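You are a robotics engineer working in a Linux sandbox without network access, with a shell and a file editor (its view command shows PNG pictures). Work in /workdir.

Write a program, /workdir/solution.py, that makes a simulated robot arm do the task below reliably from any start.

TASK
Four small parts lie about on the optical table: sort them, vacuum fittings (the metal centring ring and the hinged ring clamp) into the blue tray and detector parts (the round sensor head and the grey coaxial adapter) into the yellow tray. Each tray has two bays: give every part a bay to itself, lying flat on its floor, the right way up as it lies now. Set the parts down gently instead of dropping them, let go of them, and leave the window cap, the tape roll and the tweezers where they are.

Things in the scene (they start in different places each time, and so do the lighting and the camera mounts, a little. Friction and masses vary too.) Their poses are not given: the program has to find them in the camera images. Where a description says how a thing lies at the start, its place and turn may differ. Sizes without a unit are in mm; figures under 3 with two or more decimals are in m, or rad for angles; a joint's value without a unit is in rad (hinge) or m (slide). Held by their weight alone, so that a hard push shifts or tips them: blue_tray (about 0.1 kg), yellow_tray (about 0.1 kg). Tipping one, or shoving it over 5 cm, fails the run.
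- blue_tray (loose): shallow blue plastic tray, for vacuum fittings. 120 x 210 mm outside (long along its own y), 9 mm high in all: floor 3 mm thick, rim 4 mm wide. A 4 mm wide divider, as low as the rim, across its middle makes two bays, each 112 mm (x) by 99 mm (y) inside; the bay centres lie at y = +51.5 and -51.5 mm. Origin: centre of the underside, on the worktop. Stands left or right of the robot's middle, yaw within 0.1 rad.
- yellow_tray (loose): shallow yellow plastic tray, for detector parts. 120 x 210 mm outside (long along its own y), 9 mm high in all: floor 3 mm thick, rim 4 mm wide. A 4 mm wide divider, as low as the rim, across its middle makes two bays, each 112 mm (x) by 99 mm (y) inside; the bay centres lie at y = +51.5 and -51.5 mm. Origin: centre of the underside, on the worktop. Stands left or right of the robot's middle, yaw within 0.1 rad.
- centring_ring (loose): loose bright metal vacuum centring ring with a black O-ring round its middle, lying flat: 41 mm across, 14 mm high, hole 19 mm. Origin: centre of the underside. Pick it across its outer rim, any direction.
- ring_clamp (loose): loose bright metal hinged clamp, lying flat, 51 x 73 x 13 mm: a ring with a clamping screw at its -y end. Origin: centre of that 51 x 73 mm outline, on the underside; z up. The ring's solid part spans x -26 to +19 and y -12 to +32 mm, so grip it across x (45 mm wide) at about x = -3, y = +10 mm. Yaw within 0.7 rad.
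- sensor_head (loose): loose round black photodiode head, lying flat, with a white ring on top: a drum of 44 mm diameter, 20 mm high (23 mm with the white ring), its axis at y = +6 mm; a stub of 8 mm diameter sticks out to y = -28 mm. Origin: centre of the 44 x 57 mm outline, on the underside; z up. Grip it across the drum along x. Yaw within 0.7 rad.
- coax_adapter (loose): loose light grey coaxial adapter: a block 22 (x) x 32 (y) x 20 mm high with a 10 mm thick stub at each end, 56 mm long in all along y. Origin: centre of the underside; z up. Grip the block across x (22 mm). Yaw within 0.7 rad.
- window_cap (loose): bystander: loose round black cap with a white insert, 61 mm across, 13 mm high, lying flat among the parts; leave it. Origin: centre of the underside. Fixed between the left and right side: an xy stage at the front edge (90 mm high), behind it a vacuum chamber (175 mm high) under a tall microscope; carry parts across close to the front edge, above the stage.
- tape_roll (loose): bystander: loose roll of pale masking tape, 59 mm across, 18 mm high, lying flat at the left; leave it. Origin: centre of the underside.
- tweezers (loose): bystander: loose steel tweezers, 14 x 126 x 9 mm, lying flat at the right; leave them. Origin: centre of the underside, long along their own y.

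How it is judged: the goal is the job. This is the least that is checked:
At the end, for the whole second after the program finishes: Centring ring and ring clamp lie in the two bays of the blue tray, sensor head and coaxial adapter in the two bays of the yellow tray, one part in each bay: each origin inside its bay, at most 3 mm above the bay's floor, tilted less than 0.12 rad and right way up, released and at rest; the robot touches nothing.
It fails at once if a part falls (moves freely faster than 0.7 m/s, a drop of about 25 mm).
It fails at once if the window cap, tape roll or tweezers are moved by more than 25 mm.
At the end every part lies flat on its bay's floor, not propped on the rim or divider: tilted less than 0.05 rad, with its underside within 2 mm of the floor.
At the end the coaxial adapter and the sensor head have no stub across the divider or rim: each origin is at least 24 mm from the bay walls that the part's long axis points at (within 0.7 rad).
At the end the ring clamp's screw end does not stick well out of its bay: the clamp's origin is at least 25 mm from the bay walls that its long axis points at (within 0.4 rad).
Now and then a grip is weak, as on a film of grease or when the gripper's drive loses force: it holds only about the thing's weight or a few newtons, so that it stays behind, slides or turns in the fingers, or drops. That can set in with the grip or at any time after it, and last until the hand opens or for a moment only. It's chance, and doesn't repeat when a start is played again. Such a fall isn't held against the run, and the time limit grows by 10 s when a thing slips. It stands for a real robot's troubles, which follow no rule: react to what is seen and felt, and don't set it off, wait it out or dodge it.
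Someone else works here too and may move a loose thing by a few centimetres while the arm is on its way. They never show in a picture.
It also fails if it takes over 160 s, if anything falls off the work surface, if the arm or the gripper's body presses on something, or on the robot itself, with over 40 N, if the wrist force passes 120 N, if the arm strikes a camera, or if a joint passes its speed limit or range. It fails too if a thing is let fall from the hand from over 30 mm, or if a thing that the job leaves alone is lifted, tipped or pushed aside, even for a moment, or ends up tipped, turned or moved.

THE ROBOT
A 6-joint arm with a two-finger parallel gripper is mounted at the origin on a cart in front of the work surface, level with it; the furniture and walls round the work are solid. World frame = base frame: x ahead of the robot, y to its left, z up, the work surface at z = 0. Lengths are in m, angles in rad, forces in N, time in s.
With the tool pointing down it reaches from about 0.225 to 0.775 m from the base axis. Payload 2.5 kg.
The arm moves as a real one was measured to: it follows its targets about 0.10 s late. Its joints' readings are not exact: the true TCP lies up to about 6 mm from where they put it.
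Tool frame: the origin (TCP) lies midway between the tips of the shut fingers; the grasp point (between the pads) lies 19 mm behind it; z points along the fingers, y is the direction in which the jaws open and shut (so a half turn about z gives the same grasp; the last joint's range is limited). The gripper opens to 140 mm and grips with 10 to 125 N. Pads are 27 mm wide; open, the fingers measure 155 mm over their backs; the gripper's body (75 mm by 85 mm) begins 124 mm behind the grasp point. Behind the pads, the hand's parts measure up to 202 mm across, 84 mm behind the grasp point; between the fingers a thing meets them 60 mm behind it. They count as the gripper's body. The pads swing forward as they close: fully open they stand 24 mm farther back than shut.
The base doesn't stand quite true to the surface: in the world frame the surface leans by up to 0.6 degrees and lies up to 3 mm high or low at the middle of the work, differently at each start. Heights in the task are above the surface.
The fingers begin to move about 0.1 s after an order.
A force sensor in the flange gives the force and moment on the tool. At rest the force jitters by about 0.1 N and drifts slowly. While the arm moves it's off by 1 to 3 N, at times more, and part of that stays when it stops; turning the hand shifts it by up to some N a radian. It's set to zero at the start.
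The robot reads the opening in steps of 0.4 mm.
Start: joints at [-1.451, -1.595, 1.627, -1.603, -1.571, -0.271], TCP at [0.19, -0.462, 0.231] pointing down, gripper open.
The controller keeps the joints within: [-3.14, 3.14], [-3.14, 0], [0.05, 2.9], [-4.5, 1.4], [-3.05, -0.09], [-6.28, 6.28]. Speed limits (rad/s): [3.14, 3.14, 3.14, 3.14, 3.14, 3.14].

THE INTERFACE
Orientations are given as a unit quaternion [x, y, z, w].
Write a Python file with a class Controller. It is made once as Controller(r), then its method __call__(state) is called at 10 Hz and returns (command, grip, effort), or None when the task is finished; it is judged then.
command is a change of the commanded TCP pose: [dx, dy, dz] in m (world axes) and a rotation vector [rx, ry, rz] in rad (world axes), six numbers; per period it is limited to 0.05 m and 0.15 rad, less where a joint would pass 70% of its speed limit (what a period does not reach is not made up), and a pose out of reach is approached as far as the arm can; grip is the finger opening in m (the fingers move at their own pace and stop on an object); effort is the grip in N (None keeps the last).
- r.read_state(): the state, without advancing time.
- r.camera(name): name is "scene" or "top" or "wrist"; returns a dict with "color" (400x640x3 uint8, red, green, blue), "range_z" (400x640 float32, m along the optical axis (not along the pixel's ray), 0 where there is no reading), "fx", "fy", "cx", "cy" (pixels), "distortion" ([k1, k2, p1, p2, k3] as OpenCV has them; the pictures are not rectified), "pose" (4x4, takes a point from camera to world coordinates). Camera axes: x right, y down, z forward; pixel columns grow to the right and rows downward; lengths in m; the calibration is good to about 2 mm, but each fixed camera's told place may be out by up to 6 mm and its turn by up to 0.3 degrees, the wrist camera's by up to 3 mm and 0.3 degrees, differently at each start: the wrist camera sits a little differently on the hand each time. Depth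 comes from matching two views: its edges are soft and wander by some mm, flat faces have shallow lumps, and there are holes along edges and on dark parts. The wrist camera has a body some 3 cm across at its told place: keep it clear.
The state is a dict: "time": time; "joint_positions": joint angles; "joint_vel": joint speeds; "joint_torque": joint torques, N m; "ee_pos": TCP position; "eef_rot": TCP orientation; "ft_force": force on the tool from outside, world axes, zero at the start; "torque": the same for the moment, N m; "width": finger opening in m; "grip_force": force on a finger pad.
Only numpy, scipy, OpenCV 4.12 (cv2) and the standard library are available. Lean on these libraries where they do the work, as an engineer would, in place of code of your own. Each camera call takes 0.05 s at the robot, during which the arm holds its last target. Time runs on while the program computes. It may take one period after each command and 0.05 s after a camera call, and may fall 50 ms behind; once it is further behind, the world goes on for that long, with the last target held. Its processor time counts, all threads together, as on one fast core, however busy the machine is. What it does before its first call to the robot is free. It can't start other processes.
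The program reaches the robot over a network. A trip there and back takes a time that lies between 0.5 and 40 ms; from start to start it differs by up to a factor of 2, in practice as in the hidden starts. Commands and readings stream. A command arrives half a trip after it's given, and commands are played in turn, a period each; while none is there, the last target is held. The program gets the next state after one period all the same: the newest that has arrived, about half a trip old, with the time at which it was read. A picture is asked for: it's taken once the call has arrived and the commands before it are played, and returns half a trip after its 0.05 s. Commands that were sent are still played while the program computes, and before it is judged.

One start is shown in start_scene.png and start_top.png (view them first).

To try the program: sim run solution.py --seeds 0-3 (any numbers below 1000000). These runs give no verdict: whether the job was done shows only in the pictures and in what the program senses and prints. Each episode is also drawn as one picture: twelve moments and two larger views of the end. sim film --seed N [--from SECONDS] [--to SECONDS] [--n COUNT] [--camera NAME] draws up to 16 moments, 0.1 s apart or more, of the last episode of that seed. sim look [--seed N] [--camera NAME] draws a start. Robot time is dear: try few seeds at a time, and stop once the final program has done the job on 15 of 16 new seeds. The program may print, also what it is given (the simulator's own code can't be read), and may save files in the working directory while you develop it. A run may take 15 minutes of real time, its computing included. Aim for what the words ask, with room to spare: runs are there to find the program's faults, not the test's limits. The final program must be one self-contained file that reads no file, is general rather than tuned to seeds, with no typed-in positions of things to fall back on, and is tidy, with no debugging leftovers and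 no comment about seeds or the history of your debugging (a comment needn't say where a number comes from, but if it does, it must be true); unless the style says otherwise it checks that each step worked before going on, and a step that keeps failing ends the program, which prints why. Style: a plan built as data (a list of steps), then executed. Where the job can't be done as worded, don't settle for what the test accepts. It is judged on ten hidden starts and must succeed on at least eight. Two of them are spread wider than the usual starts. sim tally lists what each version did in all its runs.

View /workdir/start_scene.png

View /workdir/start_top.png

```bash
cd /workdir; ls -la; sim --help; nproc; python3 -c "import sys,cv2,scipy;print(sys.version,cv2.__version__,scipy.__version__)"; python3 -c "import matplotlib"
```

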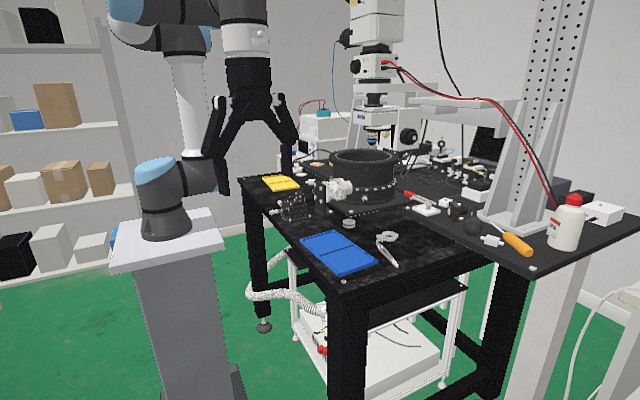

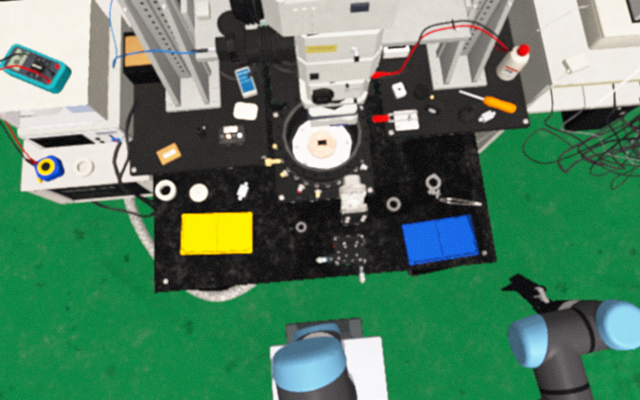

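```text
total 900
drwxr-xr-x  3 agent agent   4096 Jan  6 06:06 .
drwxr-xr-x 23 root  root    4096 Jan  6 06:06 ..
drwxr-xr-x  2 agent agent   4096 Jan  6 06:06 pics
-rw-r--r--  1 agent agent 452937 Jan  1  1970 start_scene.png
-rw-r--r--  1 agent agent 452232 Jan  1  1970 start_top.png
usage: sim [-h] {run,look,film,tally} ...

positional arguments:
  {run,look,film,tally}

options:
  -h, --help            show this help message and exit
4
3.13.15 (main, Aug  5 2026, 12:25:43) [GCC 15.3.0] 4.12.0 1.16.1
Traceback (most recent call last):
  File "<string>", line 1, in <module>
    import matplotlib
ModuleNotFoundError: No module named 'matplotlib'
```

```bash
cd /workdir; sim run --help; sim look --help; sim film --help; sim tally; ls pics
```

```bash
cd /workdir; for s in 1 2 3 4 5 6; do sim look --seed $s --camera top; done; sim look --seed 1 --camera wrist; ls pics
```

```text
usage: sim run [-h] [--seeds SEEDS] [--film] program

positional arguments:
  program

options:
  -h, --help     show this help message and exit
  --seeds SEEDS
  --film
usage: sim look [-h] [--seed SEED] [--camera CAMERA]

options:
  -h, --help       show this help message and exit
  --seed SEED
  --camera CAMERA
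usage: sim film [-h] [--seed SEED] [--from START] [--to STOP] [--n N]
                [--camera CAMERA]

options:
  -h, --help       show this help message and exit
  --seed SEED
  --from START
  --to STOP
  --n N
  --camera CAMERA
no runs yet
```

```text
picture: /workdir/pics/look_1.png
picture: /workdir/pics/look_2.png
picture: /workdir/pics/look_3.png
picture: /workdir/pics/look_4.png
picture: /workdir/pics/look_5.png
picture: /workdir/pics/look_6.png
picture: /workdir/pics/look_7.png
look_1.png
look_2.png
look_3.png
look_4.png
look_5.png
look_6.png
look_7.png
```

```bash
cd /workdir; python3 -c "
import cv2,numpy as np
ims=[cv2.imread(f'pics/look_{i}.png') for i in range(1,7)]
print(ims[0].shape)
c=[cv2.resize(i[110:320,110:540],None,fx=2,fy=2,interpolation=cv2.INTER_CUBIC) for i in ims]
cv2.imwrite('m.png',np.vstack([np.hstack(c[k:k+2]) for k in (0,2,4)]))"
```

View /workdir/m.png

View /workdir/pics/look_7.png

```text
(400, 640, 3)
```

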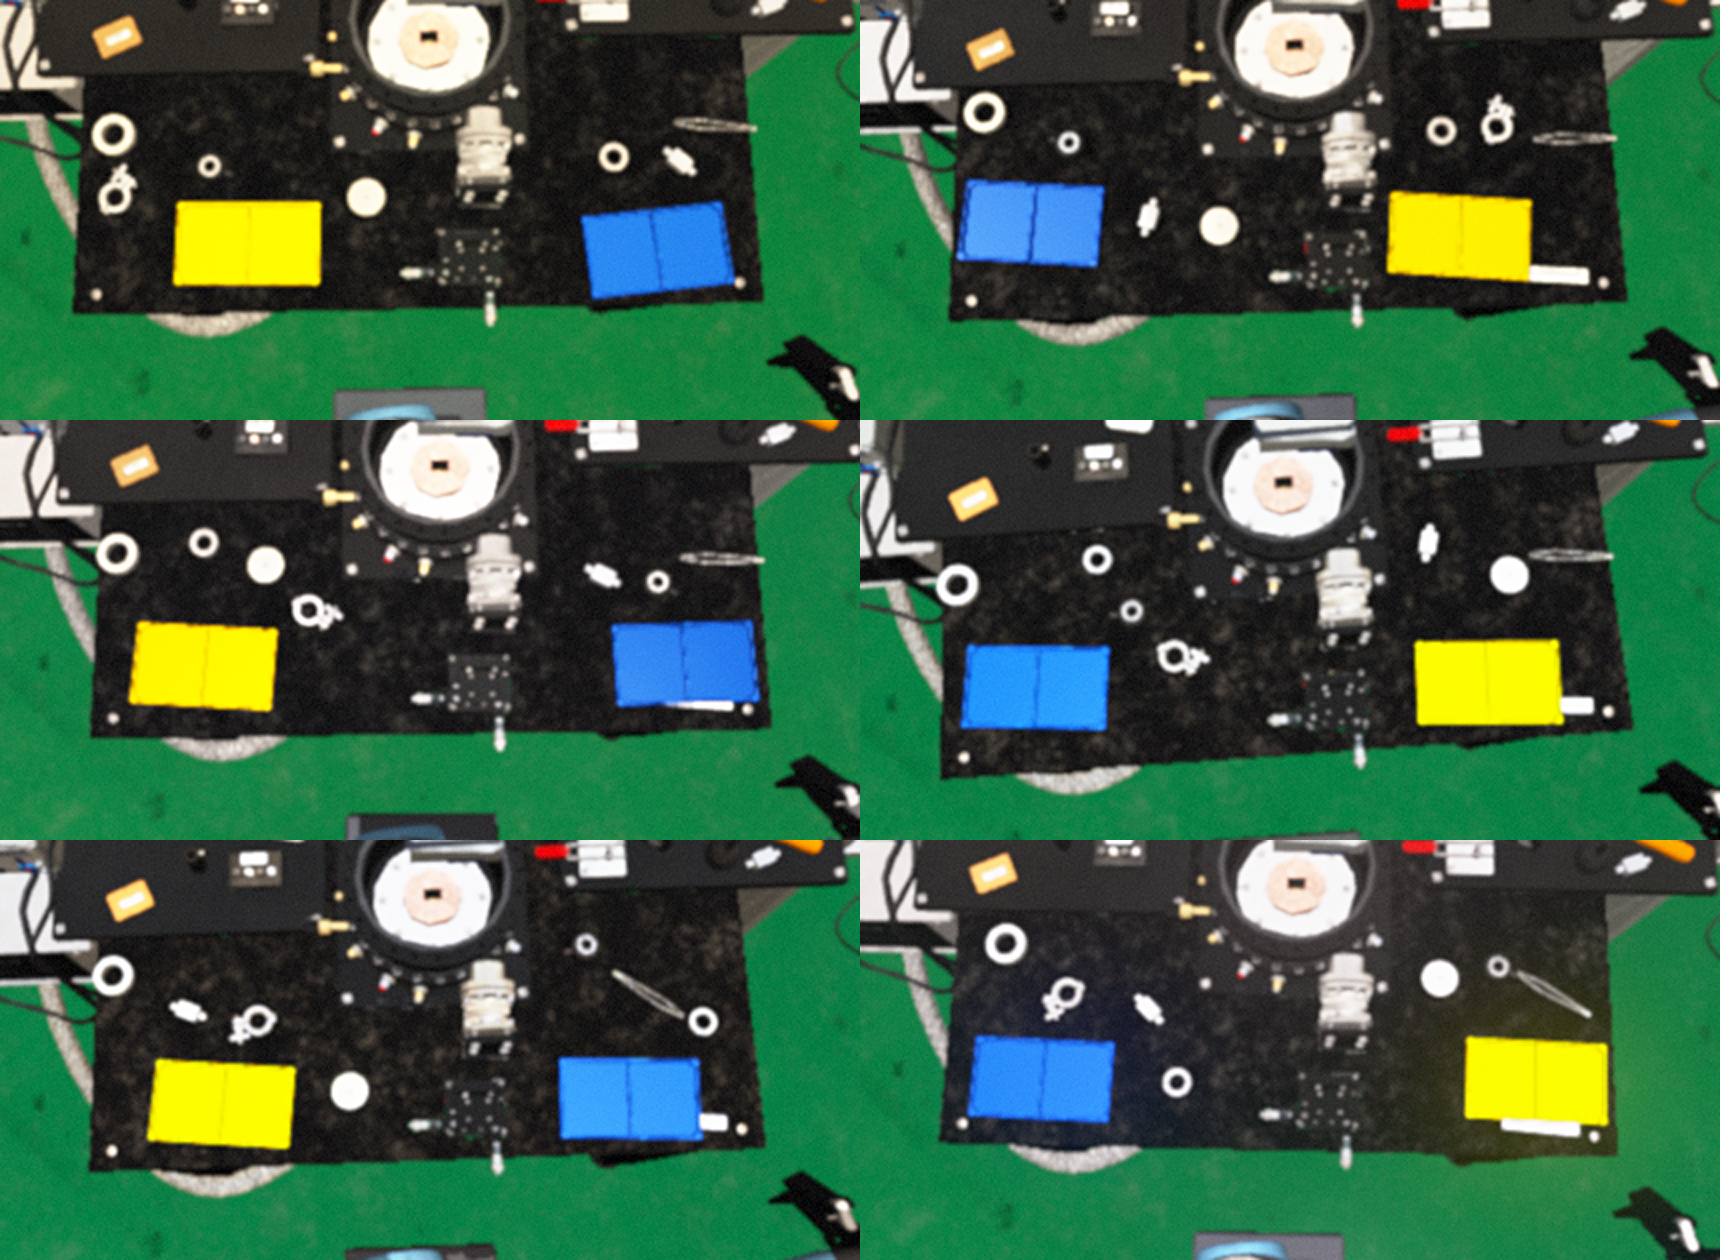

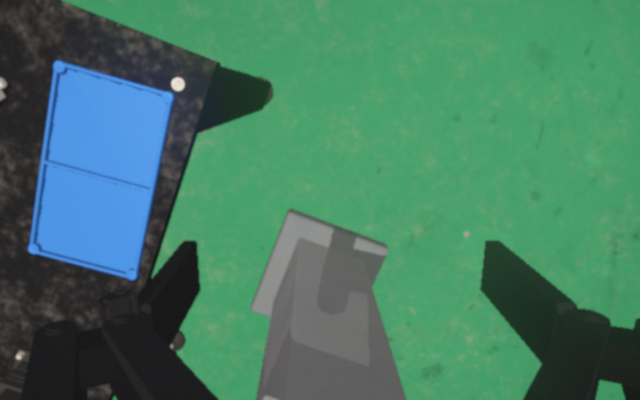

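```bash
cd /workdir; mkdir -p d; cat > probe.py <<'E'
import pickle,numpy as np,time
class Controller:
    def __init__(s,r): s.r=r
    def __call__(s,st):
        d={n:s.r.camera(n) for n in('top','scene','wrist')}
        d['st']=st
        print(st)
        for n in('top','scene','wrist'): print(n,{k:v for k,v in d[n].items() if k not in('color','range_z')})
        pickle.dump(d,open('/workdir/d/p0.pkl','wb'))
        return None
E
time sim run probe.py --seeds 1; ls d pics
```

```text
seed 1: ran (1.57 s)
  peaks (forces smoothed over 0.04 s; joint_speed as a share of its limit): {'wrist_N': 0.02, 'joint_speed': 0.0}
  printed:
    {'time': 0.0, 'joint_positions': array([-1.451304, -1.5945  ,  1.6272  , -1.603512, -1.5708  , -0.271296]), 'joint_vel': array([-7.13468560e-04,  4.53230505e-04, -2.49754062e-03,  2.22156286e-05,
            2.72675028e-03,  2.09958628e-03]), 'joint_torque': array([  0.21787502, -22.46754378, -23.70954922,  -2.6849815 ,
             0.03829974,   0.03019714]), 'ee_pos': array([ 0.19046851, -0.46231394,  0.23120006]), 'eef_rot': array([ 8.30938454e-01, -5.56364347e-01,  3.71175607e-06,  7.14201060e-06]), 'ft_force': array([0., 0., 0.]), 'torque': array([0.01072043, 0.00714654, 0.00403958]), 'grip_force': 0.0, 'width': 0.13986}
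    top {'fx': 446.673378350391, 'fy': 446.673378350391, 'cx': 318.9464749651299, 'cy': 200.0878742068014, 'distortion': array([-0.01724332,  0.        ,  0.        ,  0.        ,  0.        ]), 'pose': array([[-0.01901022, -0.98657712,  0.1621857 ,  0.29910656],
           [-0.99981048,  0.0180775 , -0.00722491, -0.00571816],
           [ 0.00419602, -0.16229231, -0.9867338 ,  1.32339526],
           [ 0.        ,  0.        ,  0.        ,  1.        ]])}
    scene {'fx': 313.1065290062929, 'fy': 313.1065290062929, 'cx': 315.61778173815435, 'cy': 196.88238868145112, 'distortion': array([-0.01981893,  0.        ,  0.        ,  0.        ,  0.        ]), 'pose': array([[ 0.90222559, -0.14744905,  0.40527492,  0.07271323],
           [-0.43115634, -0.28735731,  0.85529526, -1.02006433],
           [-0.00965376, -0.94640613, -0.32283471,  0.41474781],
           [ 0.        ,  0.        ,  0.        ,  1.        ]])}
    wrist {'fx': 435.12404702265604, 'fy': 435.12404702265604, 'cx': 310.89060729264764, 'cy': 198.97832126681533, 'distortion': array([-0.0187605,  0.       ,  0.       ,  0.       ,  0.       ]), 'pose': array([[-9.24904932e-01, -3.68142514e-01, -9.49839785e-02,
             2.38688184e-01],
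           [-3.80197978e-01,  8.95178967e-01,  2.32602912e-01,
            -5.35091338e-01],
           [-6.03361002e-04,  2.51248297e-01, -9.67922481e-01,
             4.55705023e-01],
           [ 0.00000000e+00,  0.00000000e+00,  0.00000000e+00,
             1.00000000e+00]])}
1 run
d:
p0.pkl

pics:
look_1.png
look_2.png
look_3.png
look_4.png
look_5.png
look_6.png
look_7.png

real	0m9.223s
user	0m0.051s
sys	0m0.024s
```

```bash
cd /workdir; cat > v.py <<'E'
import pickle,numpy as np,cv2
from scipy.spatial.transform import Rotation as R
def cloud(c):
    u,v=np.meshgrid(np.arange(640.),np.arange(400.))
    K=np.array([[c['fx'],0,c['cx']],[0,c['fy'],c['cy']],[0,0,1]])
    n=cv2.undistortPoints(np.stack([u,v],-1).reshape(-1,1,2),K,c['distortion']).reshape(400,640,2)
    z=c['range_z'][...,None]
    p=np.concatenate([n*z,z],-1)
    return p@c['pose'][:3,:3].T+c['pose'][:3,3], c['range_z']>0
def hcol(z,ok,lo,hi):
    im=cv2.applyColorMap(np.clip((z-lo)/(hi-lo)*255,0,255).astype(np.uint8),cv2.COLORMAP_TURBO); im[~ok]=0; return im
E
python3 -c "
from v import *
d=pickle.load(open('d/p0.pkl','rb'))
st=d['st'];T=np.eye(4);T[:3,:3]=R.from_quat(st['eef_rot']).as_matrix();T[:3,3]=st['ee_pos']
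print(np.round(T,3));print(np.round(np.linalg.inv(T)@d['wrist']['pose'],4))
# height map
res=.00125
H=np.full((640,1120),-1.);C=np.zeros((640,1120,3),np.uint8)
for n in('top','scene'):
  P,ok=cloud(d[n]);p=P[ok];col=d[n]['color'][ok]
  m=(p[:,2]>-.03)&(p[:,2]<1.0);p=p[m];col=col[m];o=np.argsort(p[:,2]);p=p[o];col=col[o]
  for q,cc in zip(p,col):
    r=int((1.0-q[0])/res);c=int((.7-q[1])/res)
    if 1<=r<638 and 1<=c<1118:
      s=(slice(r-1,r+2),slice(c-1,c+2));k=H[s]<q[2];H[s][k]=q[2];C[s][k]=cc[::-1]
im=hcol(H,H>-1,-.02,.4)
for I in(im,C):
  for x in np.arange(.2,1,.1): cv2.line(I,(0,int((1-x)/res)),(1120,int((1-x)/res)),(128,128,128));cv2.putText(I,'%.1f'%x,(0,int((1-x)/res)),0,.5,(255,255,255))
  for y in np.arange(-.6,.7,.1): cv2.line(I,(int((.7-y)/res),0),(int((.7-y)/res),640),(128,128,128));cv2.putText(I,'%.1f'%y,(int((.7-y)/res),630),0,.5,(255,255,255))
cv2.imwrite('m.png',np.vstack([im,C]))
P,ok=cloud(d['top']);a=cv2.resize(hcol(P[...,2],ok,-.01,.04)[110:320,110:540],None,fx=3,fy=3,interpolation=0)
P,ok=cloud(d['wrist']);b=cv2.resize(hcol(P[...,2],ok,-.01,.04),(1290,806),interpolation=0)
cv2.imwrite('m2.png',np.vstack([a,b]))
"
```

View /workdir/m.png

View /workdir/m2.png

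```text
[[ 0.381 -0.925 -0.     0.19 ]
 [-0.925 -0.381 -0.    -0.462]
 [ 0.     0.    -1.     0.231]
 [ 0.     0.     0.     1.   ]]
[[-8.000e-04 -9.679e-01 -2.513e-01  8.570e-02]
 [ 1.000e+00 -6.000e-04 -8.000e-04 -1.690e-02]
 [ 6.000e-04 -2.513e-01  9.679e-01 -2.245e-01]
 [ 0.000e+00  0.000e+00  0.000e+00  1.000e+00]]
```

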